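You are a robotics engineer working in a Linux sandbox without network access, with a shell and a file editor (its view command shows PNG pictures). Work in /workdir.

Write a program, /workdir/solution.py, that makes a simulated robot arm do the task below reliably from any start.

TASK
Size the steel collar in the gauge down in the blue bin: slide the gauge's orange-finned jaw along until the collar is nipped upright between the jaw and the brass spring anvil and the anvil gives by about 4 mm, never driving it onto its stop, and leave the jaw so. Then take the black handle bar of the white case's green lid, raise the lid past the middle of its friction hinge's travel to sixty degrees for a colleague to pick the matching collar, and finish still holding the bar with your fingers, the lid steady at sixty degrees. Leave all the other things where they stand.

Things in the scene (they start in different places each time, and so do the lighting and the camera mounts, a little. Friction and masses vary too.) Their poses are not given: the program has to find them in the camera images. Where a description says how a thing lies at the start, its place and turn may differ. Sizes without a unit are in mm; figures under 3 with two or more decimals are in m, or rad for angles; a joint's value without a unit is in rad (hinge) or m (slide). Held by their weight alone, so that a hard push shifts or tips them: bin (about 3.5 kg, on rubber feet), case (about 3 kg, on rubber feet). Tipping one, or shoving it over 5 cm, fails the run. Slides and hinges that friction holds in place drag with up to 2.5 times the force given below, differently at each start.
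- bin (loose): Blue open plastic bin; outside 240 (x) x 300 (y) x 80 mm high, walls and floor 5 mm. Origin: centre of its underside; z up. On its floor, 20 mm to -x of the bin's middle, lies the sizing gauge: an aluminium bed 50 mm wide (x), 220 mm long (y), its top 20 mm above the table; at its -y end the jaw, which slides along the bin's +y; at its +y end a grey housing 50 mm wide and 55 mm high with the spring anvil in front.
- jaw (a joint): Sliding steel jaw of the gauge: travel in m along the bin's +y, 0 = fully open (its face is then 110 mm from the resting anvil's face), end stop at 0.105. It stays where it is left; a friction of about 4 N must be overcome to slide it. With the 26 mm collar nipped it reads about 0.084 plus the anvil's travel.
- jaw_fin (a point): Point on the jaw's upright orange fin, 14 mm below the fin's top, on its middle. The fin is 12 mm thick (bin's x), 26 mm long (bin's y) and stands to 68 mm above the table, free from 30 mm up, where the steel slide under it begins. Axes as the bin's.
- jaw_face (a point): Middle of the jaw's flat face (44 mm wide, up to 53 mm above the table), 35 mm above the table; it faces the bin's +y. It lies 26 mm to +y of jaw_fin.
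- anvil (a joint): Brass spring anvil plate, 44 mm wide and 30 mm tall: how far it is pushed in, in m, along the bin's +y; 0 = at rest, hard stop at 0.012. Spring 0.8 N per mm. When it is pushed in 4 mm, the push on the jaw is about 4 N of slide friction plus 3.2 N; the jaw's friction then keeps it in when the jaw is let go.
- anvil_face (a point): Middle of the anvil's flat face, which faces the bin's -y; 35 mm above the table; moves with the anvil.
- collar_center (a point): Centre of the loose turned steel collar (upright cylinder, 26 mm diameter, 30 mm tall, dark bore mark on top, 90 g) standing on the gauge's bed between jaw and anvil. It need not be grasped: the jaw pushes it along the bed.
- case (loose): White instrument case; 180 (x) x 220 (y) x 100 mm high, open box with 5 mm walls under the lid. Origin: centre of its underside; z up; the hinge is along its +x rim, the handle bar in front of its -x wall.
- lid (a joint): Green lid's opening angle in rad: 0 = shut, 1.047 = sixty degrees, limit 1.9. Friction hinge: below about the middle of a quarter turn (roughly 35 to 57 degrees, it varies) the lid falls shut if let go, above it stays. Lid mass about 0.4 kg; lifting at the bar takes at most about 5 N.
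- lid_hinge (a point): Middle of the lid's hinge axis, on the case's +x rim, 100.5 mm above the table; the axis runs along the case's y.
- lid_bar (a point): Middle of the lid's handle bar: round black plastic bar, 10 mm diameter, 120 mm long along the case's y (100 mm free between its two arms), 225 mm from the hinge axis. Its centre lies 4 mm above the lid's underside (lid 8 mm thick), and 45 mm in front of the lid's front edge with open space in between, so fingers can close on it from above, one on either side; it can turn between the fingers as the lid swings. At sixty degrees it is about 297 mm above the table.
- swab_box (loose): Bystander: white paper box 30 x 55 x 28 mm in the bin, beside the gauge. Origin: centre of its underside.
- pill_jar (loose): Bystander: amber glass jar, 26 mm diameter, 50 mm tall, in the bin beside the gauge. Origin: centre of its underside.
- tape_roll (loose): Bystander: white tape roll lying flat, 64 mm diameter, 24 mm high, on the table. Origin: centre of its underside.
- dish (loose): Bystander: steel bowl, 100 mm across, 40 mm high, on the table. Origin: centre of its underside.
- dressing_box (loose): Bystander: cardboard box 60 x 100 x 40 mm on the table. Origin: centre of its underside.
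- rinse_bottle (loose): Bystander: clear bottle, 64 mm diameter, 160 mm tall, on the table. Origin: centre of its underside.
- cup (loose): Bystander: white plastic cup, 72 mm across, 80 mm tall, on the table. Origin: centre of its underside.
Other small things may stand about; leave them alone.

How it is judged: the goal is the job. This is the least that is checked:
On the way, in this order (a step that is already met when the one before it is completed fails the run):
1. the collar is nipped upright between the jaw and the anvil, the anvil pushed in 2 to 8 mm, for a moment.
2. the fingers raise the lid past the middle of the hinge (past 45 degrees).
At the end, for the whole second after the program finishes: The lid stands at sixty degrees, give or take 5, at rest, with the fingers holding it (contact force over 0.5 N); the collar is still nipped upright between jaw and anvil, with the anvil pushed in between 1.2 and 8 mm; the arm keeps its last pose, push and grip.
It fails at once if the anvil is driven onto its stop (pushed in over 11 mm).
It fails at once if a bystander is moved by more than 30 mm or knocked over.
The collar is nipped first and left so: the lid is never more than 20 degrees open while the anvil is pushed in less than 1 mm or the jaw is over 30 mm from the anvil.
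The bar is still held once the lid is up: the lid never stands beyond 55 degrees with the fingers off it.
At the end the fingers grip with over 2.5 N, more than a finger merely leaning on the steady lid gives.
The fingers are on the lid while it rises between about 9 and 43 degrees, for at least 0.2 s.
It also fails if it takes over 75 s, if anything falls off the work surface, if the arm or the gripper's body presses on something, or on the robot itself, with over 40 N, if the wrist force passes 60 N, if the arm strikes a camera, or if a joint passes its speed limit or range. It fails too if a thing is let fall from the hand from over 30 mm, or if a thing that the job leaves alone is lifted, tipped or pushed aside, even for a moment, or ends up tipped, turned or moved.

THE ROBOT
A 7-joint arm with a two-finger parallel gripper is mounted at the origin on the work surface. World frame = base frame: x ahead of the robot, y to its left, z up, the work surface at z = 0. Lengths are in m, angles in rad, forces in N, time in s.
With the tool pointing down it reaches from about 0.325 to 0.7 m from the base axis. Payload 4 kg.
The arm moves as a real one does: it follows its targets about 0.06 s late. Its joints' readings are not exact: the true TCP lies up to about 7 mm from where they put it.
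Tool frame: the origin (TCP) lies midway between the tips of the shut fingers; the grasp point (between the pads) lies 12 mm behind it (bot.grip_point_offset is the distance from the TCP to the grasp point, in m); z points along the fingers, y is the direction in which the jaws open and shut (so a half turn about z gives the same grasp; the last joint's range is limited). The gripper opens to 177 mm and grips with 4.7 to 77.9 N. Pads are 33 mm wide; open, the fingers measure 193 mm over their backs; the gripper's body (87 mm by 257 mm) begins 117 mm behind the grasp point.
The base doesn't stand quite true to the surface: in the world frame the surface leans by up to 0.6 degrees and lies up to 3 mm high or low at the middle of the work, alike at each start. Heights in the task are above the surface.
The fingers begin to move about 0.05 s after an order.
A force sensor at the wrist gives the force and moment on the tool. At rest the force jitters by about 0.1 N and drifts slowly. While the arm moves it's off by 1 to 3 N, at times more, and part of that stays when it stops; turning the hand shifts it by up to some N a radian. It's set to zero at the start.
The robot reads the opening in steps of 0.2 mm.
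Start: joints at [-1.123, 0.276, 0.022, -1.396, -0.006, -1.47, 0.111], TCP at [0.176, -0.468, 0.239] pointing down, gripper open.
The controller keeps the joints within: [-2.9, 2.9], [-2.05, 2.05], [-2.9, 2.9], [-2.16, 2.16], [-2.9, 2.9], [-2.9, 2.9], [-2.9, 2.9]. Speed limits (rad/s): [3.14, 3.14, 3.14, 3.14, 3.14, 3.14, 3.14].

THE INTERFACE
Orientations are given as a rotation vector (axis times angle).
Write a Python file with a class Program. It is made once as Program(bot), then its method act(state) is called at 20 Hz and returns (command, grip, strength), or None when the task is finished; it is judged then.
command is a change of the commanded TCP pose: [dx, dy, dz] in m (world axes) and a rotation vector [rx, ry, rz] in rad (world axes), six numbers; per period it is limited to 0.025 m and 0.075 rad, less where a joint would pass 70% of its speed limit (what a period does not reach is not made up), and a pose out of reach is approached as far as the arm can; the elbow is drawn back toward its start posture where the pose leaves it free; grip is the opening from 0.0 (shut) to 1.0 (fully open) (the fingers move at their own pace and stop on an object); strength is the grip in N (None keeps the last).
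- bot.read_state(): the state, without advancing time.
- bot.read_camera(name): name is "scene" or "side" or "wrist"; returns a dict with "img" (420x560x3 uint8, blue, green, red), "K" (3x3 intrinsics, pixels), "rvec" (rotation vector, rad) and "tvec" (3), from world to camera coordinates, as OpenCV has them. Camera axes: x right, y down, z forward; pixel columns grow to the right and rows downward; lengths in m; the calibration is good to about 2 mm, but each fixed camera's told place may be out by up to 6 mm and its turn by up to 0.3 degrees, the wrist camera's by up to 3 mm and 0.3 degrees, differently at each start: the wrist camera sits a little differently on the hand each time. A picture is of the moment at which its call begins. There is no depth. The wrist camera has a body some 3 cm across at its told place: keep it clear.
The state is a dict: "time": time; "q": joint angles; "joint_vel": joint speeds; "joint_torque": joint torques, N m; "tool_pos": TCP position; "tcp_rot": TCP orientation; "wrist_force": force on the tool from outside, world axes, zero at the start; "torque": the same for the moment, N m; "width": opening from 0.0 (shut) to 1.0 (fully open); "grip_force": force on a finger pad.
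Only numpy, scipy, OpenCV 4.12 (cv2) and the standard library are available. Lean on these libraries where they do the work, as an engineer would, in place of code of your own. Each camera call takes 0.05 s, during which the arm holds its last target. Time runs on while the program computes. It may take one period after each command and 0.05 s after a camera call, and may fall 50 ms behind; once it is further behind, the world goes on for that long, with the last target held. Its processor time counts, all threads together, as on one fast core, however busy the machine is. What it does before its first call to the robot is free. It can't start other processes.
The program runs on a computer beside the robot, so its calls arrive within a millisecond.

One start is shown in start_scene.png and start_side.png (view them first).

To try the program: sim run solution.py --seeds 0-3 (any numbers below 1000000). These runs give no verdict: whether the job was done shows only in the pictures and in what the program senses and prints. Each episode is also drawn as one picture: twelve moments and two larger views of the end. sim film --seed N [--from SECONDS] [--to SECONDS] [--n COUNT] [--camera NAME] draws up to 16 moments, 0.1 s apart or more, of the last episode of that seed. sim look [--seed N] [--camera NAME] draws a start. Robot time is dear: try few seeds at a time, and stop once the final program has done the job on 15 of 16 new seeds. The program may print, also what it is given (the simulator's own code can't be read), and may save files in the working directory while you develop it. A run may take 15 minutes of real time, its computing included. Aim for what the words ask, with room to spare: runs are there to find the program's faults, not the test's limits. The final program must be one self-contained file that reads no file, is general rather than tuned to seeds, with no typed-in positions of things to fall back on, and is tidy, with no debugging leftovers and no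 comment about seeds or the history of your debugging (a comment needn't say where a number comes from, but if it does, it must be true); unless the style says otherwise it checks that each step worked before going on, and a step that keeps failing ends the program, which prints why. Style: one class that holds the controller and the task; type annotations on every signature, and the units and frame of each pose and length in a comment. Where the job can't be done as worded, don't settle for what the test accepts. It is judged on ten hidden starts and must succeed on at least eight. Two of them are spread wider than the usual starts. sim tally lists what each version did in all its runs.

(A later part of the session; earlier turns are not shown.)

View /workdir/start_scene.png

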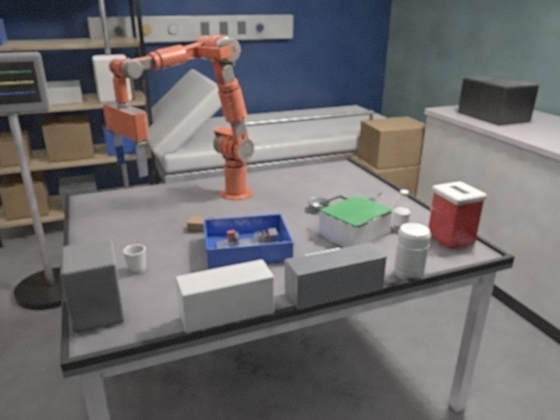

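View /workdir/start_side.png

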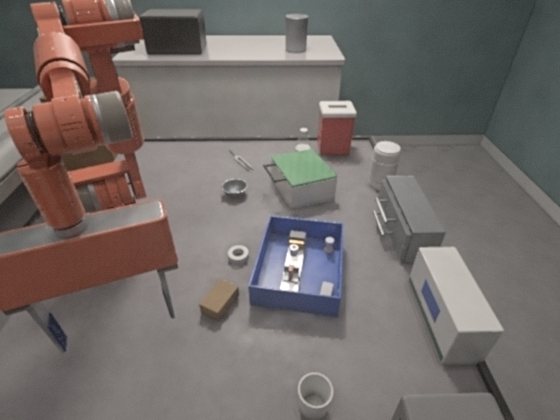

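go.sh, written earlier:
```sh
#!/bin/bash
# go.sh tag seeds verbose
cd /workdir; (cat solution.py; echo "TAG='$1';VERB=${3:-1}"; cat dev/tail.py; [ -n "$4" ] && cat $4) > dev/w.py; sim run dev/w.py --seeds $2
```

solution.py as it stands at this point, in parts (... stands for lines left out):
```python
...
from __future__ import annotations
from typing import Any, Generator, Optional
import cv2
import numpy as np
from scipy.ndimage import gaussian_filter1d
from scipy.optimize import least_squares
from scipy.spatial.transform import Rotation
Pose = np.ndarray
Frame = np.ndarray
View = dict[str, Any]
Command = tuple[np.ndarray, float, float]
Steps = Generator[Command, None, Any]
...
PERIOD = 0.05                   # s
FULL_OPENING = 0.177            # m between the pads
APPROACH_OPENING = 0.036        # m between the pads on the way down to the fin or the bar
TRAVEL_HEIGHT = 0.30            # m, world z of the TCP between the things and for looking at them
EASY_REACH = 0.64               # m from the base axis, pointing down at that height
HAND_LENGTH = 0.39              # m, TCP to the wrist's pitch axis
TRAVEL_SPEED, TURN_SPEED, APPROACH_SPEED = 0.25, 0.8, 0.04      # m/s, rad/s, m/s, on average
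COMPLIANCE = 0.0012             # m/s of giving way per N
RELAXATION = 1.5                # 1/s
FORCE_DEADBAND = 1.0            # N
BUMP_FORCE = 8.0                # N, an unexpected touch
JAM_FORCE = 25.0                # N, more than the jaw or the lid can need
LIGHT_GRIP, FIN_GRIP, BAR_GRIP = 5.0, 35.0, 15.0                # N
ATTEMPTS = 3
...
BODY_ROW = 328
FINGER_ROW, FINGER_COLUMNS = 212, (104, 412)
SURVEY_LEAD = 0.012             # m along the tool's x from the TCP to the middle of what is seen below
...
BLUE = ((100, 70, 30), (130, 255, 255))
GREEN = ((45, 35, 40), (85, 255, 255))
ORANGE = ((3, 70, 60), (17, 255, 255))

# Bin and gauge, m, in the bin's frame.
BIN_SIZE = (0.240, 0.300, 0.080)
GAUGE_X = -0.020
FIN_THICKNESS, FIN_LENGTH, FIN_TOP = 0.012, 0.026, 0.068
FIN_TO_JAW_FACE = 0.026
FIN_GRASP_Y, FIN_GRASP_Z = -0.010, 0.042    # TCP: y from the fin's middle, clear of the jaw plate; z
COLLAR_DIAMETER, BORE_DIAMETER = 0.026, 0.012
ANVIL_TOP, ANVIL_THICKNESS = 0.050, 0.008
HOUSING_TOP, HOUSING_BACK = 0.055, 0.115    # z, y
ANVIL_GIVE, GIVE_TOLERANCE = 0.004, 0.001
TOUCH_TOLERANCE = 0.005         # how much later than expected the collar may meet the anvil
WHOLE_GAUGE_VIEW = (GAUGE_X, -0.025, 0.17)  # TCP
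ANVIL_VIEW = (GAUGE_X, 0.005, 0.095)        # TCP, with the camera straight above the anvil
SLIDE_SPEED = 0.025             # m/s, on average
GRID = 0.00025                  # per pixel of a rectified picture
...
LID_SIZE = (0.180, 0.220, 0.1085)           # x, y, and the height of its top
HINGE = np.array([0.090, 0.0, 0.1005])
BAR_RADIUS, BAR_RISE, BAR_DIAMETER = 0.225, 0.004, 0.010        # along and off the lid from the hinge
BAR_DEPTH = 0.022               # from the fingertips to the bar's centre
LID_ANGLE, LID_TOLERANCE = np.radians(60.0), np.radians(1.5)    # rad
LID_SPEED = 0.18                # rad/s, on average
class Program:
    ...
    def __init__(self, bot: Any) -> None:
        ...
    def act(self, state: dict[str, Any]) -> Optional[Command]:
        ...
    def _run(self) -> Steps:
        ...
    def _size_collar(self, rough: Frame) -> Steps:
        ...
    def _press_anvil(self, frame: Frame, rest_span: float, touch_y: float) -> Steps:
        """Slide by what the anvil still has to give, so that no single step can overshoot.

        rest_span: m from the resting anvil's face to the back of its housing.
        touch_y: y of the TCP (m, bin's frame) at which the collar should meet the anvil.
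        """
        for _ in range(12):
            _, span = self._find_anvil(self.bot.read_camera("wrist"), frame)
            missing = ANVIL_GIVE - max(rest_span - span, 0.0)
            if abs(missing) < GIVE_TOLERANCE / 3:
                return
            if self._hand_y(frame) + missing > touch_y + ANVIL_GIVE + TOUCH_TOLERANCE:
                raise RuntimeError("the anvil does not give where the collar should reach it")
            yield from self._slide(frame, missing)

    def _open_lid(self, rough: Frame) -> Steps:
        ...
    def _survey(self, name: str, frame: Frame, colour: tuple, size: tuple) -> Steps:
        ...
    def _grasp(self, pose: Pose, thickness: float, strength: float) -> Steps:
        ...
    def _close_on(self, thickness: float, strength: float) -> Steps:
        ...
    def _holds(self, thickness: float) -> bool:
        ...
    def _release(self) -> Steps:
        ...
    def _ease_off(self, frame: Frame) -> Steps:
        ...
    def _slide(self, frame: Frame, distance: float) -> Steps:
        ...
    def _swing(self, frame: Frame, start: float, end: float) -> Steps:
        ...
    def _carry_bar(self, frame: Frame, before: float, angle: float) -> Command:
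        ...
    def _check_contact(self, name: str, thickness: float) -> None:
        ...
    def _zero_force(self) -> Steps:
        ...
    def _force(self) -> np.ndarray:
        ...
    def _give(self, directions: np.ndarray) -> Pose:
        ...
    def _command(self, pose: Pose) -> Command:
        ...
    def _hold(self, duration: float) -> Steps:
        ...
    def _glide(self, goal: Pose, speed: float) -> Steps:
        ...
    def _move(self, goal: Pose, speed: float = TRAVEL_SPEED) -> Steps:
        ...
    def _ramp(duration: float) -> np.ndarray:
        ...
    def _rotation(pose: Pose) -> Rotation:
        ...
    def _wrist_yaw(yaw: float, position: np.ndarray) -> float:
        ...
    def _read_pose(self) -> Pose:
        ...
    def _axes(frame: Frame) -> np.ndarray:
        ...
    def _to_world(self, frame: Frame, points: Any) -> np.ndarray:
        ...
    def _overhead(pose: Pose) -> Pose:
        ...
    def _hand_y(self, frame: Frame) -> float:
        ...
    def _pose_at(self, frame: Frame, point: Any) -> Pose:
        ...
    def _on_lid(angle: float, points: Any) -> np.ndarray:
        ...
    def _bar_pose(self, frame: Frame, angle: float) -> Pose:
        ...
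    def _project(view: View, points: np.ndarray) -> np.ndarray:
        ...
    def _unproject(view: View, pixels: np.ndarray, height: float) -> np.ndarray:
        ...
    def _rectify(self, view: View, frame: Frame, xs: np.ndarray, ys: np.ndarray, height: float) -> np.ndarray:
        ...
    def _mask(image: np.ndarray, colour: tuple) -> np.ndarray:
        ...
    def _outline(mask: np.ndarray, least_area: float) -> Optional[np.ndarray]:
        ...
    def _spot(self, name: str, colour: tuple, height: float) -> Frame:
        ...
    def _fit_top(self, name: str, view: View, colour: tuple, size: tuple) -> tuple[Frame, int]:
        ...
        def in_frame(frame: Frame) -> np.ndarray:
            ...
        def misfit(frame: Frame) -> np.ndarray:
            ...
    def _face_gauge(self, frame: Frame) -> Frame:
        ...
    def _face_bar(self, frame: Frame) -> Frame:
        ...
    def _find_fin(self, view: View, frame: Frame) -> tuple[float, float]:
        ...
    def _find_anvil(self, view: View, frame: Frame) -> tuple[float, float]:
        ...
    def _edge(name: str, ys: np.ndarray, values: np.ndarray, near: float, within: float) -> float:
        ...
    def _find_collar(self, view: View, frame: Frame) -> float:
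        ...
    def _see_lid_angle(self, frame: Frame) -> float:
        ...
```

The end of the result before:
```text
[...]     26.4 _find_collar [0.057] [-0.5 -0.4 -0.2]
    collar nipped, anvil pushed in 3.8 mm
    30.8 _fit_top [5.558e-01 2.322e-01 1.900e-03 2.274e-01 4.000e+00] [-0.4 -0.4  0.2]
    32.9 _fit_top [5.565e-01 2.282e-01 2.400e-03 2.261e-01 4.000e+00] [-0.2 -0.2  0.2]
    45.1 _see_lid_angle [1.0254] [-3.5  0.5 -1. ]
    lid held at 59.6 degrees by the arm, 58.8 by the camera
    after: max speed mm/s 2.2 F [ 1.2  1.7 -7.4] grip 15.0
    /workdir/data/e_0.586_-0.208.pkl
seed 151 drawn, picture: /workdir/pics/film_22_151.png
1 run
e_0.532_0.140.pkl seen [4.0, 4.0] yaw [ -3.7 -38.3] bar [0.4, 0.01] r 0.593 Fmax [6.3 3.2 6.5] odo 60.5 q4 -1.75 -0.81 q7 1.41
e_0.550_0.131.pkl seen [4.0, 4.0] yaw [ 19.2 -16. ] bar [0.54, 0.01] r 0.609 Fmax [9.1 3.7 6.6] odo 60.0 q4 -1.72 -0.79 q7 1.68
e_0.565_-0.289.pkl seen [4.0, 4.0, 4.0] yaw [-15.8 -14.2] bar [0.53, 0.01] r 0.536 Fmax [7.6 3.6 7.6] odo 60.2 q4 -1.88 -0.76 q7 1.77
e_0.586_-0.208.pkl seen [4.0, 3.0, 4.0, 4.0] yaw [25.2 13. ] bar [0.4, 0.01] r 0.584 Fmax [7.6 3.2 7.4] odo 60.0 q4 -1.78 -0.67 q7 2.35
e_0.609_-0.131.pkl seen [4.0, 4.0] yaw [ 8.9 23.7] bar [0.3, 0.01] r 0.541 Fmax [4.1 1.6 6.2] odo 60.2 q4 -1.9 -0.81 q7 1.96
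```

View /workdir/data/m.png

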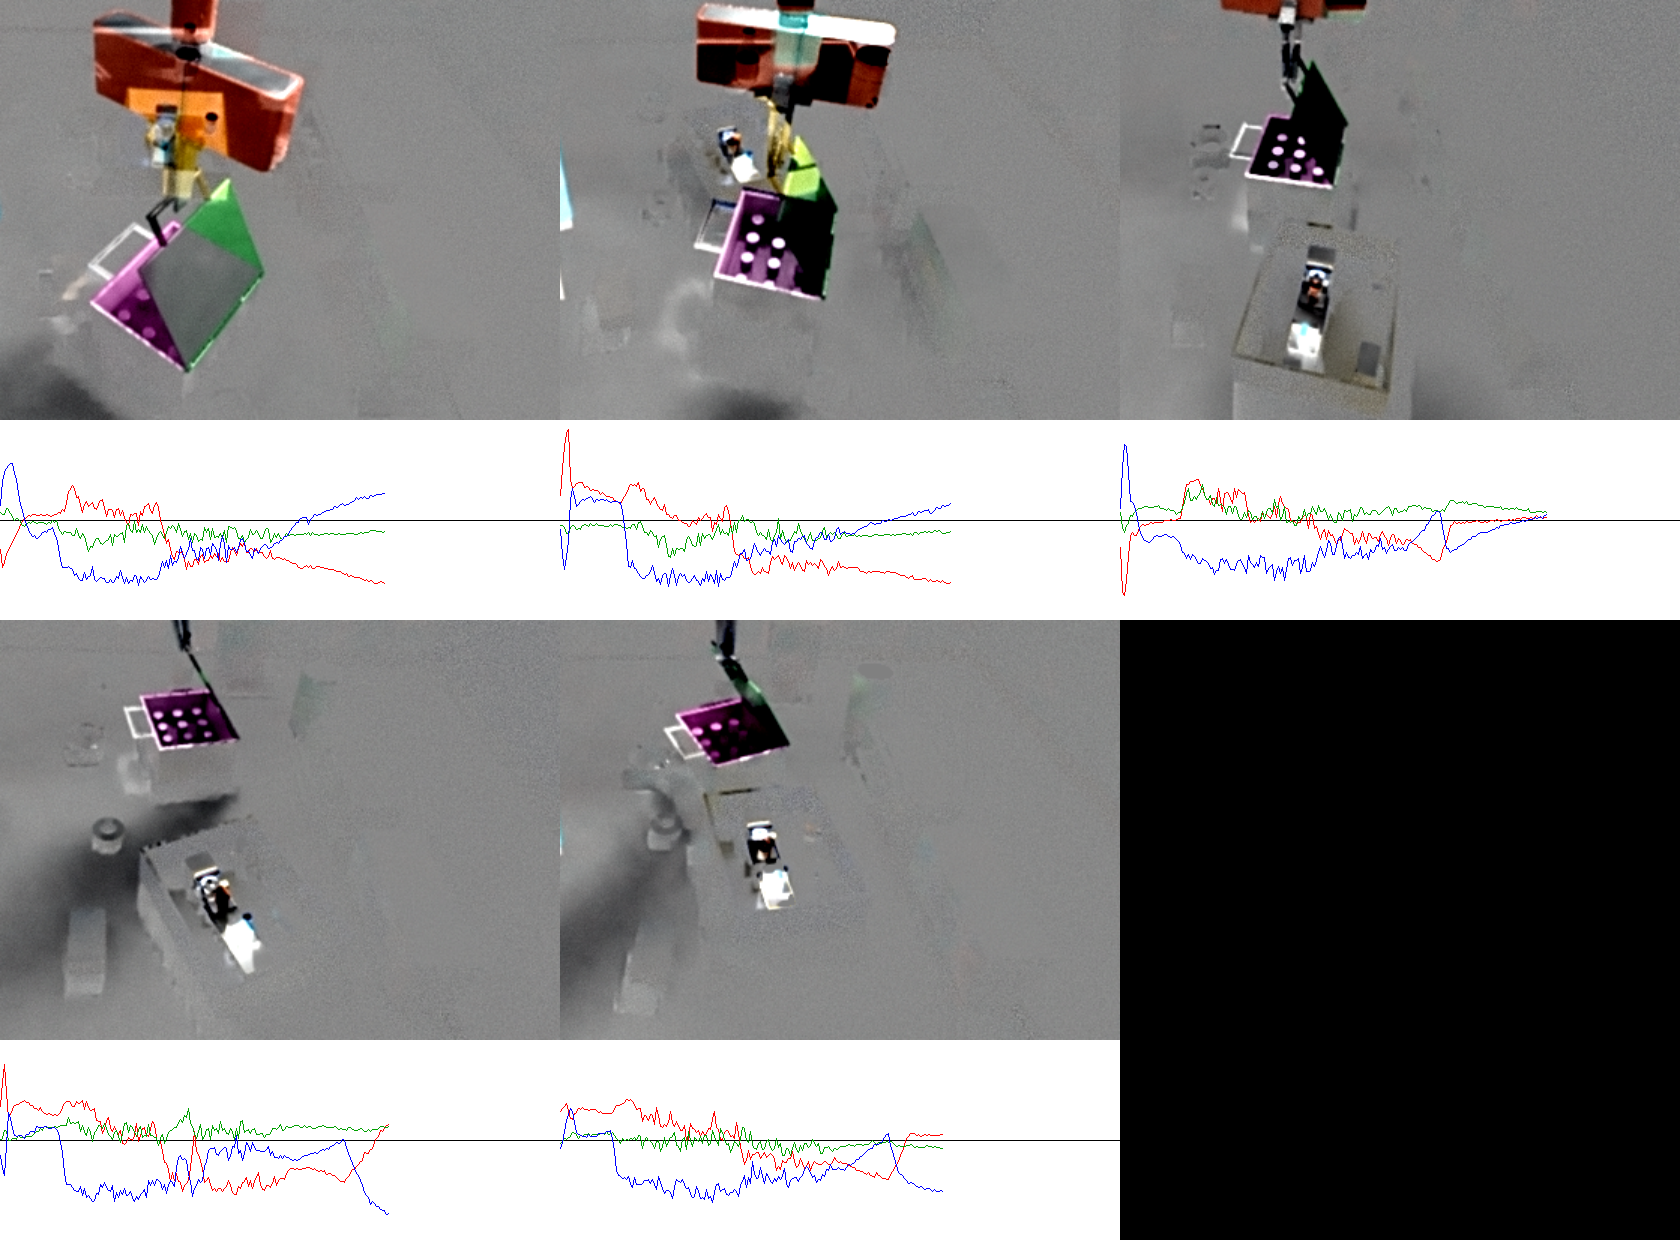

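```bash
cd /workdir; python3 - <<'E'
exec(open('dev/ed.py').read())
rep("-0.010, 0.042","-0.010, 0.044")
rep("GIVE_TOLERANCE / 3","GIVE_TOLERANCE / 5")
save()
E
cat > dev/creep.py <<'E'
_P2=Program
class Program(_P2):
    def _face_gauge(s,f):
        s.fr=super()._face_gauge(f); return s.fr
    def _open_lid(s,r):
        yield from s._move(s._pose_at(s.fr,ANVIL_VIEW))
        for _ in range(4):
            s._find_anvil(s.bot.read_camera('wrist'),s.fr)
            yield from s._hold(7)
E
dev/go.sh f 151 1 dev/creep.py; cat solution.py
```

```text
seed 151: ran (59.3 s)
  peaks (forces smoothed over 0.04 s; joint_speed as a share of its limit): {'wrist_N': 7.69, 'joint_speed': 0.43}
  printed:
    0.0 _spot [ 0.6264 -0.2575  0.      0.449 ] [0. 0. 0.]
    0.0 _spot [0.5516 0.227  0.     0.2078] [0. 0. 0.]
    6.0 _fit_top [ 6.315e-01 -2.607e-01 -5.000e-04  4.398e-01  3.000e+00] [0.2 0.1 0.2]
    8.6 _find_fin [-0.0203 -0.0572] [-0.  -0.   0.2]
    9.7 _find_anvil [0.0664 0.0495] [-0.1 -0.3  0.5]
    19.9 _find_anvil [0.0665 0.0492] [ 1.2 -4.3 -1.1]
    20.6 _find_anvil [0.0687 0.0471] [ 3.  -5.4 -1.6]
    21.4 _find_anvil [0.0696 0.0462] [ 3.8 -6.  -2.1]
    22.1 _find_anvil [0.07   0.0458] [ 4.2 -6.3 -2. ]
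    22.9 _find_anvil [0.0701 0.0457] [ 4.4 -6.2 -1.8]
    23.6 _find_anvil [0.0702 0.0456] [ 4.4 -6.2 -2. ]
    26.6 _find_anvil [0.0702 0.0455] [-0.4 -0.6  0.4]
    26.6 _find_collar [0.057] [-0.4 -0.6  0.4]
    collar nipped, anvil pushed in 4.0 mm
    29.7 _find_anvil [0.0699 0.0459] [ 0.5 -0.1  0.3]
    36.8 _find_anvil [0.07   0.0458] [ 0.2 -0.4  0.5]
    43.8 _find_anvil [0.07   0.0457] [ 0.2 -0.6  0.1]
    50.9 _find_anvil [0.07   0.0458] [ 0.1 -0.8  0.1]
    /workdir/data/f_0.626_-0.258.pkl
seed 151 drawn, picture: /workdir/pics/film_23_151.png
1 run
"""Nip the collar in the sizing gauge, then raise the case's lid to sixty degrees and hold it.

The fixed cameras say roughly where the bin and the case stand; the wrist camera measures them, the
anvil's travel and the lid's angle. In contact the hand gives way to the wrist force across the motion.

Units are m, rad, N and s. "World" is the robot's base frame. The array types are:
  Pose   [x, y, z, yaw, tilt]: the TCP in the world; it points down, its x axis at yaw from the world's
         x, and is then tilted about that axis.
  Frame  [x, y, z, yaw]: the centre of a thing's underside in the world, and its turn about z.
"""
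from __future__ import annotations

from typing import Any, Generator, Optional

import cv2
import numpy as np
from scipy.ndimage import gaussian_filter1d
from scipy.optimize import least_squares
from scipy.spatial.transform import Rotation

Pose = np.ndarray
Frame = np.ndarray
View = dict[str, Any]
Command = tuple[np.ndarray, float, float]
Steps = Generator[Command, None, Any]

# Robot.
PERIOD = 0.05                   # s
FULL_OPENING = 0.177            # m between the pads
APPROACH_OPENING = 0.036        # m between the pads on the way down to the fin or the bar
TRAVEL_HEIGHT = 0.30            # m, world z of the TCP between the things and for looking at them
EASY_REACH = 0.64               # m from the base axis, pointing down at that height
HAND_LENGTH = 0.39              # m, TCP to the wrist's pitch axis
TRAVEL_SPEED, TURN_SPEED, APPROACH_SPEED = 0.25, 0.8, 0.04      # m/s, rad/s, m/s, on average
COMPLIANCE = 0.0012             # m/s of giving way per N
RELAXATION = 1.5                # 1/s
FORCE_DEADBAND = 1.0            # N
BUMP_FORCE = 8.0                # N, an unexpected touch
JAM_FORCE = 25.0                # N, more than the jaw or the lid can need
LIGHT_GRIP, FIN_GRIP, BAR_GRIP = 5.0, 35.0, 15.0                # N
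ATTEMPTS = 3

# Wrist picture, pixels: the gripper's body fills the bottom rows, the open fingers the lower corners.
BODY_ROW = 328
FINGER_ROW, FINGER_COLUMNS = 212, (104, 412)
SURVEY_LEAD = 0.012             # m along the tool's x from the TCP to the middle of what is seen below

# Colours: lowest and highest OpenCV HSV.
BLUE = ((100, 70, 30), (130, 255, 255))
GREEN = ((45, 35, 40), (85, 255, 255))
ORANGE = ((3, 70, 60), (17, 255, 255))

# Bin and gauge, m, in the bin's frame.
BIN_SIZE = (0.240, 0.300, 0.080)
GAUGE_X = -0.020
FIN_THICKNESS, FIN_LENGTH, FIN_TOP = 0.012, 0.026, 0.068
FIN_TO_JAW_FACE = 0.026
FIN_GRASP_Y, FIN_GRASP_Z = -0.010, 0.044    # TCP: y from the fin's middle, clear of the jaw plate; z
COLLAR_DIAMETER, BORE_DIAMETER = 0.026, 0.012
ANVIL_TOP, ANVIL_THICKNESS = 0.050, 0.008
HOUSING_TOP, HOUSING_BACK = 0.055, 0.115    # z, y
ANVIL_GIVE, GIVE_TOLERANCE = 0.004, 0.001
TOUCH_TOLERANCE = 0.005         # how much later than expected the collar may meet the anvil
WHOLE_GAUGE_VIEW = (GAUGE_X, -0.025, 0.17)  # TCP
ANVIL_VIEW = (GAUGE_X, 0.005, 0.095)        # TCP, with the camera straight above the anvil
SLIDE_SPEED = 0.025             # m/s, on average
GRID = 0.00025                  # per pixel of a rectified picture

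# Case, m, in the case's frame.
LID_SIZE = (0.180, 0.220, 0.1085)           # x, y, and the height of its top
HINGE = np.array([0.090, 0.0, 0.1005])
BAR_RADIUS, BAR_RISE, BAR_DIAMETER = 0.225, 0.004, 0.010        # along and off the lid from the hinge
BAR_DEPTH = 0.022               # from the fingertips to the bar's centre
LID_ANGLE, LID_TOLERANCE = np.radians(60.0), np.radians(1.5)    # rad
LID_SPEED = 0.18                # rad/s, on average


class Program:
    """The task as a generator of commands, with the controller and the vision that it uses."""

    def __init__(self, bot: Any) -> None:
        self.bot = bot
        self.state: dict[str, Any] = {}
        self.target: Pose = np.zeros(5)         # the commanded pose
        self.opening = FULL_OPENING             # m, commanded
        self.strength = LIGHT_GRIP              # N, commanded
        self.force_zero = np.zeros(3)           # N, world: the wrist's reading with the hand free
        self.task = self._run()

    def act(self, state: dict[str, Any]) -> Optional[Command]:
        self.state = state
        try:
            return next(self.task, None)
        except RuntimeError as failure:
            print(f"stopped at {state['time']:.1f} s: {failure}")
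            return None

    # ---------------------------------------------------------------- the task

    def _run(self) -> Steps:
        self.target = self._read_pose()
        rough_bin = self._spot("bin", BLUE, BIN_SIZE[2] / 2)
        rough_case = self._spot("lid", GREEN, HINGE[2])
        yield from self._move(self._overhead(self.target))
        yield from self._size_collar(rough_bin)
        yield from self._open_lid(rough_case)

    def _size_collar(self, rough: Frame) -> Steps:
        """Nip the collar, let go of the jaw and see that the anvil stays pushed in."""
        frame = yield from self._survey("bin", rough, BLUE, BIN_SIZE)
        frame = self._face_gauge(frame)
        for _ in range(ATTEMPTS):
            self.opening = 1.5 * APPROACH_OPENING
            yield from self._move(self._pose_at(frame, WHOLE_GAUGE_VIEW))
            fin_x, fin_y = self._find_fin(self.bot.read_camera("wrist"), frame)
            yield from self._move(self._pose_at(frame, ANVIL_VIEW), 3 * APPROACH_SPEED)
            anvil_y, rest_span = self._find_anvil(self.bot.read_camera("wrist"), frame)
            grasp = self._pose_at(frame, (fin_x, fin_y + FIN_GRASP_Y, FIN_GRASP_Z))
            if (yield from self._grasp(grasp, FIN_THICKNESS, FIN_GRIP)):
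                break
        else:
            raise RuntimeError("could not grasp the jaw's fin")

        touch_y = self._hand_y(frame) + anvil_y - COLLAR_DIAMETER - (fin_y + FIN_TO_JAW_FACE)
        for _ in range(2):      # the second slide makes up for the arm's flex under the jaw's drag
            yield from self._slide(frame, touch_y - self._hand_y(frame))
        for _ in range(ATTEMPTS):
            yield from self._press_anvil(frame, rest_span, touch_y)
            yield from self._ease_off(frame)
            yield from self._release()
            view = self.bot.read_camera("wrist")
            anvil_y, span = self._find_anvil(view, frame)
            if abs(rest_span - span - ANVIL_GIVE) < GIVE_TOLERANCE:
                break
            if not (yield from self._close_on(FIN_THICKNESS, FIN_GRIP)):
                raise RuntimeError("could not take the jaw's fin again")
        else:
            raise RuntimeError(f"the anvil stays pushed in {1e3 * (rest_span - span):.1f} mm, not 4")
        if abs(anvil_y - self._find_collar(view, frame) - COLLAR_DIAMETER / 2) > 0.003:
            raise RuntimeError("the collar does not stand against the anvil")
        print(f"collar nipped, anvil pushed in {1e3 * (rest_span - span):.1f} mm")
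        yield from self._glide(self.target + [0, 0, BIN_SIZE[2], 0, 0], 2 * APPROACH_SPEED)
        yield from self._glide(self._overhead(self.target), TRAVEL_SPEED)

    def _press_anvil(self, frame: Frame, rest_span: float, touch_y: float) -> Steps:
        """Slide by what the anvil still has to give, so that no single step can overshoot.

        rest_span: m from the resting anvil's face to the back of its housing.
        touch_y: y of the TCP (m, bin's frame) at which the collar should meet the anvil.
        """
        for _ in range(12):
            _, span = self._find_anvil(self.bot.read_camera("wrist"), frame)
            missing = ANVIL_GIVE - max(rest_span - span, 0.0)
            if abs(missing) < GIVE_TOLERANCE / 5:
                return
            if self._hand_y(frame) + missing > touch_y + ANVIL_GIVE + TOUCH_TOLERANCE:
                raise RuntimeError("the anvil does not give where the collar should reach it")
            yield from self._slide(frame, missing)

    def _open_lid(self, rough: Frame) -> Steps:
        """Take the bar, swing the lid up, and see that it stands where the hand has carried it."""
        frame = rough
        for _ in range(ATTEMPTS):
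            frame = yield from self._survey("lid", frame, GREEN, LID_SIZE)
            frame = self._face_bar(frame)
            if (yield from self._grasp(self._bar_pose(frame, 0.0), BAR_DIAMETER, BAR_GRIP)):
                break
        else:
            raise RuntimeError("could not grasp the lid's bar")

        goal = self.state["tool_pos"] + (self._bar_pose(frame, LID_ANGLE) - self._bar_pose(frame, 0.0))[:3]
        upward = np.array([np.sin(LID_ANGLE), 0.0, np.cos(LID_ANGLE)]) @ self._axes(frame)
        angle = 0.0
        for _ in range(ATTEMPTS):
            yield from self._swing(frame, angle, LID_ANGLE)
            angle = LID_ANGLE + (self.state["tool_pos"] - goal) @ upward / BAR_RADIUS
            if abs(angle - LID_ANGLE) < LID_TOLERANCE:
                break
        else:
            raise RuntimeError("the lid does not settle at sixty degrees")
        seen = self._see_lid_angle(frame)
        if abs(seen - LID_ANGLE) > 2 * LID_TOLERANCE:
            raise RuntimeError(f"the hand is at sixty degrees, but the lid shows at {np.degrees(seen):.1f}")
        print(f"lid held at {np.degrees(angle):.1f} degrees by the arm, {np.degrees(seen):.1f} by the camera")

    def _survey(self, name: str, frame: Frame, colour: tuple, size: tuple) -> Steps:
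        """Look down squarely on a box (size in m); returns its Frame, give or take a half turn."""
        self.opening = FULL_OPENING
        for _ in range(ATTEMPTS + 1):
            aim = frame
            yield from self._move(self._overhead(self._pose_at(aim, (0.0, -SURVEY_LEAD, 0.0))))
            frame, sides = self._fit_top(name, self.bot.read_camera("wrist"), colour, size)
            if sides >= 3 and np.hypot(*(frame - aim)[:2]) < 0.03 and abs(np.sin(frame[3] - aim[3])) < 0.25:
                return frame
        raise RuntimeError(f"the {name}'s outline does not show clearly in the wrist camera")

    # ---------------------------------------------------------------- contact

    def _grasp(self, pose: Pose, thickness: float, strength: float) -> Steps:
        """Come down to pose and close on a thing thickness m thick; returns False, backed off, if that fails."""
        clearance = 0.05    # m above pose
        self.opening, self.strength = APPROACH_OPENING, LIGHT_GRIP
        yield from self._move(pose + [0, 0, clearance, 0, 0])
        yield from self._zero_force()
        start = self.target
        for share in self._ramp(clearance / APPROACH_SPEED):
            if np.linalg.norm(self._force()) > BUMP_FORCE:
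                break
            yield self._command(start - [0, 0, share * clearance, 0, 0])
        else:
            yield from self._hold(0.3)
            if (yield from self._close_on(thickness, strength)):
                return True
            yield from self._release()
        yield from self._move(start, 2 * APPROACH_SPEED)
        return False

    def _close_on(self, thickness: float, strength: float) -> Steps:
        """Close lightly while the hand centres itself, then firmly; returns whether the thing is held."""
        for opening in np.linspace(self.opening, 0.0, 24):
            self.opening = opening
            yield self._command(self.target + self._give(np.eye(3)))
        for force in np.r_[np.full(8, LIGHT_GRIP), np.linspace(LIGHT_GRIP, strength, 8), np.full(4, strength)]:
            self.strength = force
            yield self._command(self.target + self._give(np.eye(3)))
        return self._holds(thickness)

    def _holds(self, thickness: float) -> bool:
        """Whether the fingers press on something thickness m thick."""
        return (abs(self.state["width"] * FULL_OPENING - thickness) < 0.004
                and self.state["grip_force"] > LIGHT_GRIP / 2)

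    def _release(self) -> Steps:
        self.opening, self.strength = APPROACH_OPENING, LIGHT_GRIP
        yield from self._hold(0.8)

    def _ease_off(self, frame: Frame) -> Steps:
        """Take the strain out of the arm, so that the hand does not spring at the jaw when it lets go."""
        flex = (self.target[:3] - self.state["tool_pos"]) @ self._axes(frame)[1]
        yield from self._slide(frame, -flex)
        for _ in range(30):
            yield self._command(self.target + self._give(np.eye(3)))

    def _slide(self, frame: Frame, distance: float) -> Steps:
        """Carry the jaw distance m along the bin's y, giving way sideways and in height."""
        axes = self._axes(frame)
        shares = np.r_[0.0, self._ramp(abs(distance) / SLIDE_SPEED), np.ones(8)]
        for step in np.diff(shares) * distance:
            self._check_contact("fin", FIN_THICKNESS)
            yield self._command(self.target + np.r_[step * axes[1], 0, 0] + self._give(axes[[0, 2]]))

    def _swing(self, frame: Frame, start: float, end: float) -> Steps:
        """Carry the bar between two lid angles (rad) and come to rest, giving way along the lid and the bar."""
        angles = start + (end - start) * np.r_[0.0, self._ramp(abs(end - start) / LID_SPEED)]
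        for before, angle in zip(angles, angles[1:]):
            yield self._carry_bar(frame, before, angle)
        for _ in range(4):
            earlier = self.state["tool_pos"]
            for _ in range(20):
                yield self._carry_bar(frame, end, end)
            if np.linalg.norm(self.state["tool_pos"] - earlier) < 0.0003:
                return

    def _carry_bar(self, frame: Frame, before: float, angle: float) -> Command:
        """One period's command that takes the bar from one lid angle (rad) to the next."""
        self._check_contact("bar", BAR_DIAMETER)
        rigid = np.array([[-np.cos(angle), 0.0, np.sin(angle)], [0.0, 1.0, 0.0]]) @ self._axes(frame)
< truncated lines 292-321 >
...  return np.r_[PERIOD * (COMPLIANCE * force - RELAXATION * lead) @ directions, 0.0, 0.0]

    # ---------------------------------------------------------------- free motion

    def _command(self, pose: Pose) -> Command:
        """The command that takes the target to pose."""
        turn = self._rotation(pose) * self._rotation(self.target).inv()
        change = np.r_[pose[:3] - self.target[:3], turn.as_rotvec()]
        self.target = pose
        return change, self.opening / FULL_OPENING, self.strength

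    def _hold(self, duration: float) -> Steps:
        for _ in range(round(duration / PERIOD)):
            yield self._command(self.target)

    def _glide(self, goal: Pose, speed: float) -> Steps:
        """Take the target straight to goal at speed m/s on average."""
        start, change = self.target, goal - self.target
        for share in self._ramp(max(np.linalg.norm(change[:3]) / speed, abs(change[3]) / TURN_SPEED)):
            yield self._command(start + share * change)

    def _move(self, goal: Pose, speed: float = TRAVEL_SPEED) -> Steps:
        """Go to goal at speed m/s and come to rest, making up for what the arm fell short."""
        for _ in range(ATTEMPTS):
            yield from self._glide(goal, speed)
            yield from self._hold(0.4)
            self.target = self._read_pose()
            error = goal - self.target
            if np.linalg.norm(error[:3]) < 0.0015 and np.abs(error[3:]).max() < 0.01:
                return
        if np.linalg.norm(error[:3]) > 0.005 or np.abs(error[3:]).max() > 0.03:
            raise RuntimeError(f"the arm cannot reach {np.round(goal, 3)}")

    @staticmethod
    def _ramp(duration: float) -> np.ndarray:
        """A smooth rise from 0 to 1 in duration s, one value a period."""
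        count = max(int(np.ceil(duration / PERIOD)), 6)
        return (1 - np.cos(np.pi * np.arange(1, count + 1) / count)) / 2

    # ---------------------------------------------------------------- geometry

    @staticmethod
    def _rotation(pose: Pose) -> Rotation:
        return Rotation.from_euler("ZX", [pose[3], np.pi + pose[4]])

    @staticmethod
    def _wrist_yaw(yaw: float, position: np.ndarray) -> float:
        """The same yaw (rad), counted within half a turn of the arm's bearing to position (m, world)."""
        bearing = np.arctan2(position[1], position[0])
        return bearing + (yaw - bearing + np.pi) % (2 * np.pi) - np.pi

    def _read_pose(self) -> Pose:
        position = self.state["tool_pos"]
        yaw, _, roll = Rotation.from_rotvec(self.state["tcp_rot"]).as_euler("ZYX")
        return np.r_[position, self._wrist_yaw(yaw, position), roll % (2 * np.pi) - np.pi]

    @staticmethod
    def _axes(frame: Frame) -> np.ndarray:
        """Rows: the frame's x, y and z axes in the world."""
        return Rotation.from_euler("z", frame[3]).as_matrix().T

    def _to_world(self, frame: Frame, points: Any) -> np.ndarray:
        """Points (m) from the frame into the world."""
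        return np.asarray(points) @ self._axes(frame) + frame[:3]

    @staticmethod
    def _overhead(pose: Pose) -> Pose:
        """The pose raised to travel height, and drawn in if it is too far out for that height."""
        return np.r_[pose[:2] * min(1.0, EASY_REACH / np.hypot(*pose[:2])), TRAVEL_HEIGHT, pose[3:]]

    def _hand_y(self, frame: Frame) -> float:
        """y of the TCP as read, m in the frame."""
        return float((self.state["tool_pos"] - frame[:3]) @ self._axes(frame)[1])

    def _pose_at(self, frame: Frame, point: Any) -> Pose:
        """TCP at point (m, in the frame), closing along the frame's x, the camera on its +y side."""
        position = self._to_world(frame, point)
        return np.r_[position, self._wrist_yaw(frame[3] + np.pi / 2, position), 0.0]

    @staticmethod
    def _on_lid(angle: float, points: Any) -> np.ndarray:
        """Points (m from the hinge, with the lid shut) in the case's frame with the lid at angle (rad)."""
        return HINGE + Rotation.from_euler("y", angle).apply(points)

    def _bar_pose(self, frame: Frame, angle: float) -> Pose:
        """The Pose that holds the bar at a lid angle (rad); the hand leans if the raised bar is far out."""
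        bar = (-BAR_RADIUS, 0.0, BAR_RISE)
        reach = np.hypot(*self._to_world(frame, self._on_lid(LID_ANGLE, bar))[:2])
        lean = max(reach - EASY_REACH, 0.0) / HAND_LENGTH * angle / LID_ANGLE
        tips = self._on_lid(angle, bar) + BAR_DEPTH * np.array([np.sin(lean), 0.0, -np.cos(lean)])
        return self._pose_at(frame, tips) - [0, 0, 0, 0, lean]

    # ---------------------------------------------------------------- vision

    @staticmethod
    def _project(view: View, points: np.ndarray) -> np.ndarray:
        """Pixels of points (m, world)."""
        rays = (Rotation.from_rotvec(np.ravel(view["rvec"])).apply(points) + np.ravel(view["tvec"])) @ view["K"].T
        return rays[:, :2] / rays[:, 2:]

    @staticmethod
    def _unproject(view: View, pixels: np.ndarray, height: float) -> np.ndarray:
        """Where the pixels' rays meet the plane z = height (m, world)."""
        to_world = Rotation.from_rotvec(np.ravel(view["rvec"])).inv()
        eye = -to_world.apply(np.ravel(view["tvec"]))
        rays = to_world.apply(np.c_[pixels, np.ones(len(pixels))] @ np.linalg.inv(view["K"]).T)
        return eye + rays * ((height - eye[2]) / rays[:, 2:])

    def _rectify(self, view: View, frame: Frame, xs: np.ndarray, ys: np.ndarray, height: float) -> np.ndarray:
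        """The picture on a level grid (m, in the frame), rows along ys; black where the gripper's body is."""
        x, y = np.meshgrid(xs, ys)
        points = self._to_world(frame, np.c_[x.ravel(), y.ravel(), np.full(x.size, height)])
        pixels = self._project(view, points).reshape(*x.shape, 2).astype(np.float32)
        return cv2.remap(view["img"][:BODY_ROW], pixels, None, cv2.INTER_LINEAR)

    @staticmethod
    def _mask(image: np.ndarray, colour: tuple) -> np.ndarray:
        return cv2.inRange(cv2.cvtColor(cv2.GaussianBlur(image, (3, 3), 0), cv2.COLOR_BGR2HSV), *colour)

    @staticmethod
    def _outline(mask: np.ndarray, least_area: float) -> Optional[np.ndarray]:
        """The pixels round the largest patch of the mask, if it covers least_area pixels."""
        contours, _ = cv2.findContours(mask, cv2.RETR_EXTERNAL, cv2.CHAIN_APPROX_NONE)
        largest = max(contours, key=cv2.contourArea, default=None)
        return None if largest is None or cv2.contourArea(largest) < least_area else largest[:, 0]

    def _spot(self, name: str, colour: tuple, height: float) -> Frame:
        """Rough Frame of the largest patch of a colour in the arm's reach, taken to lie at height (m, world)."""
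        patches = []
        for camera in ("side", "scene"):
            view = self.bot.read_camera(camera)
            mask = self._mask(view["img"], colour)
            rows, columns = np.nonzero(mask)
            x, y, _ = self._unproject(view, np.c_[columns, rows], height).T
            outside = (x < 0.2) | (np.hypot(x, y) > 0.9) | (np.abs(y) > 0.6)
            mask[rows[outside], columns[outside]] = 0
            outline = self._outline(mask, 150)
            if outline is not None:
                patches.append(self._unproject(view, outline, height)[:, :2].astype(np.float32))
        if not patches:
            raise RuntimeError(f"neither fixed camera shows the {name}")
        # The side camera is the nearer one, and is believed unless glare has taken much of its patch.
        most = max(map(cv2.contourArea, patches))
        centre, _, degrees = cv2.minAreaRect(next(each for each in patches if cv2.contourArea(each) > 0.6 * most))
        return np.r_[centre, 0.0, np.radians((degrees + 45) % 90 - 45)]

    def _fit_top(self, name: str, view: View, colour: tuple, size: tuple) -> tuple[Frame, int]:
        """Fit the top of a box (size in m) to the outline of a colour in a wrist view.

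        Returns its Frame and how many of its four sides the outline follows for a good part.
        """
        clear = np.zeros(view["img"].shape[:2], np.uint8)
        clear[1:FINGER_ROW, 1:-1] = clear[1:BODY_ROW, slice(*FINGER_COLUMNS)] = 255
        outline = self._outline(self._mask(view["img"], colour) & clear, 5000)
        if outline is None:
            raise RuntimeError(f"the wrist camera does not show the {name}")
        centre, _, degrees = cv2.minAreaRect(self._unproject(view, outline, size[2])[:, :2].astype(np.float32))
        outline = outline[cv2.erode(clear, None)[outline[:, 1], outline[:, 0]] > 0]
        half = np.array(size[:2]) / 2

        def in_frame(frame: Frame) -> np.ndarray:
            return ((self._unproject(view, outline, frame[2] + size[2]) - frame[:3]) @ self._axes(frame).T)[:, :2]

        def misfit(frame: Frame) -> np.ndarray:
            return (np.abs(in_frame(frame)) - half).max(axis=1)

        yaws = (np.radians([degrees, degrees + 90]) + np.pi / 2) % np.pi - np.pi / 2
        fits = [least_squares(misfit, np.r_[centre, 0.0, yaw], loss="cauchy", f_scale=0.001, max_nfev=40,
                              bounds=([-1, -1, -0.015, -4], [1, 1, 0.015, 4])) for yaw in yaws]
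        frame = min(fits, key=lambda fit: fit.cost).x
        points = in_frame(frame)
        sides = 0
        for axis in (0, 1):
            for side in (-1, 1):
                along = points[np.abs(points[:, axis] - side * half[axis]) < 0.002, 1 - axis]
                counts, _ = np.histogram(along, 40, (-half[1 - axis], half[1 - axis]))
                sides += int(np.mean(counts > 0) > 0.35)
        return frame, sides

    def _face_gauge(self, frame: Frame) -> Frame:
        """Of the bin's two possible Frames, the one that has the fin on the gauge's line."""
        view = self.bot.read_camera("wrist")
        xs, ys = GAUGE_X + np.arange(-0.008, 0.008, 0.001), np.arange(-0.10, 0.03, 0.001)
        return max((frame, frame + [0, 0, 0, np.pi]),
                   key=lambda each: self._mask(self._rectify(view, each, xs, ys, FIN_TOP), ORANGE).sum())

    def _face_bar(self, frame: Frame) -> Frame:
        """Of the case's two possible Frames, the one with a dark bar in front of its -x wall."""
        view = self.bot.read_camera("wrist")
        xs = HINGE[0] - BAR_RADIUS + np.array([-0.012, -0.003, 0.0, 0.003, 0.012])
        ys = np.linspace(-0.045, 0.045, 30)
        frames = (frame, frame + [0, 0, 0, np.pi])
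        contrasts = []
        for each in frames:
            grey = self._rectify(view, each, xs, ys, HINGE[2] + BAR_RISE).mean(axis=2)
            beside, bar = grey[:, [0, -1]].min(axis=1), grey[:, 1:-1].min(axis=1)
            contrasts.append(np.median((beside - bar) / (beside + 1)))
        if max(contrasts) < 0.08:
            raise RuntimeError("no bar shows in front of the lid")
        return frames[int(np.argmax(contrasts))]

    def _find_fin(self, view: View, frame: Frame) -> tuple[float, float]:
        """x and y (m, bin's frame) of the fin's middle, from the rear of its top, which hides the fin's sides."""
        xs, ys = GAUGE_X + np.arange(-0.016, 0.016, GRID), np.arange(-0.11, 0.05, GRID)
        mask = self._mask(self._rectify(view, frame, xs, ys, FIN_TOP), ORANGE)
        if self._outline(mask, 0.5 * FIN_THICKNESS * FIN_LENGTH / GRID ** 2) is None:
            raise RuntimeError("the orange fin does not show on the gauge")
        rear = np.argmax(np.count_nonzero(mask, axis=1) * GRID > FIN_THICKNESS / 2)
        _, columns = np.nonzero(mask[rear:rear + round(FIN_LENGTH / 2 / GRID)])
        return xs[columns].mean(), ys[rear] + FIN_LENGTH / 2

    def _find_anvil(self, view: View, frame: Frame) -> tuple[float, float]:
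        """y (m, bin's frame) of the anvil's face, and the span (m) from there to the back of the housing."""
        offsets = np.arange(0.010, 0.019, 0.0005)       # either side of the plunger and the collar
        xs, ys = GAUGE_X + np.r_[-offsets, offsets], np.arange(0.045, 0.130, GRID)
        blue, _, red = np.median(self._rectify(view, frame, xs, ys, ANVIL_TOP), axis=1).T
        brass = red - blue
        band = ys[np.convolve(brass, np.ones(round(ANVIL_THICKNESS / GRID)), "same").argmax()]
        face = self._edge("anvil", ys, brass, band - ANVIL_THICKNESS / 2, 0.004)
        blue, _, red = np.median(self._rectify(view, frame, xs, ys, HOUSING_TOP), axis=1).T
        back = self._edge("anvil's housing", ys, blue - red, HOUSING_BACK, 0.008)
        return face, back - face

    @staticmethod
    def _edge(name: str, ys: np.ndarray, values: np.ndarray, near: float, within: float) -> float:
        """The y (m) of the steepest rise of values, no more than within m from near."""
        rise = np.gradient(gaussian_filter1d(values, 2))
        steepest = ys[np.argmax(np.where(np.abs(ys - near) < within, rise, -np.inf))]
        rise = np.where(np.abs(ys - steepest) < 0.002, np.maximum(rise, 0.0), 0.0)
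        if rise.sum() < 15:
            raise RuntimeError(f"the edge of the {name} does not show")
        return float(np.average(ys, weights=rise ** 2))

    def _find_collar(self, view: View, frame: Frame) -> float:
        """y (m, bin's frame) of the bore mark on the upright collar's top."""
        xs, ys = GAUGE_X + np.arange(-0.030, 0.030, GRID), np.arange(0.025, 0.085, GRID)
        grey = cv2.cvtColor(self._rectify(view, frame, xs, ys, ANVIL_TOP), cv2.COLOR_BGR2GRAY)
        radius = round(0.35 * COLLAR_DIAMETER / GRID)
        mark = np.full((2 * radius + 1, 2 * radius + 1), 255, np.uint8)
        cv2.circle(mark, (radius, radius), round(BORE_DIAMETER / 2 / GRID), 0, -1)
        _, score, _, (_, row) = cv2.minMaxLoc(cv2.matchTemplate(grey, mark, cv2.TM_CCOEFF_NORMED))
        if score < 0.5:
            raise RuntimeError("the collar's top does not show between the jaw and the anvil")
        return ys[row + radius]

    def _see_lid_angle(self, frame: Frame) -> float:
        """The lid's angle (rad), from where the wrist camera sees its front edge."""
        view = self.bot.read_camera("wrist")
        mask = self._mask(view["img"], GREEN)
        mask[BODY_ROW:] = 0
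        outline = self._outline(mask, 3000)
        if outline is None:
            raise RuntimeError("the raised lid does not show in the wrist camera")
        green = cv2.fillPoly(np.zeros_like(mask), [outline], 1)[:FINGER_ROW]
        thickness = LID_SIZE[2] - HINGE[2]
        corners = [(x, y, z) for x in (-LID_SIZE[0], 0) for y in (-LID_SIZE[1] / 2, LID_SIZE[1] / 2)
                   for z in (0, thickness)]
        angles = np.radians(np.arange(45.0, 75.0, 0.25))
        mismatch = []
        for angle in angles:
            pixels = self._project(view, self._to_world(frame, self._on_lid(angle, corners)))
            drawn = cv2.fillConvexPoly(np.zeros_like(green), cv2.convexHull(np.rint(pixels).astype(np.int32)), 1)
            mismatch.append(np.count_nonzero(drawn != green))
        return angles[np.argmin(mismatch)]
```

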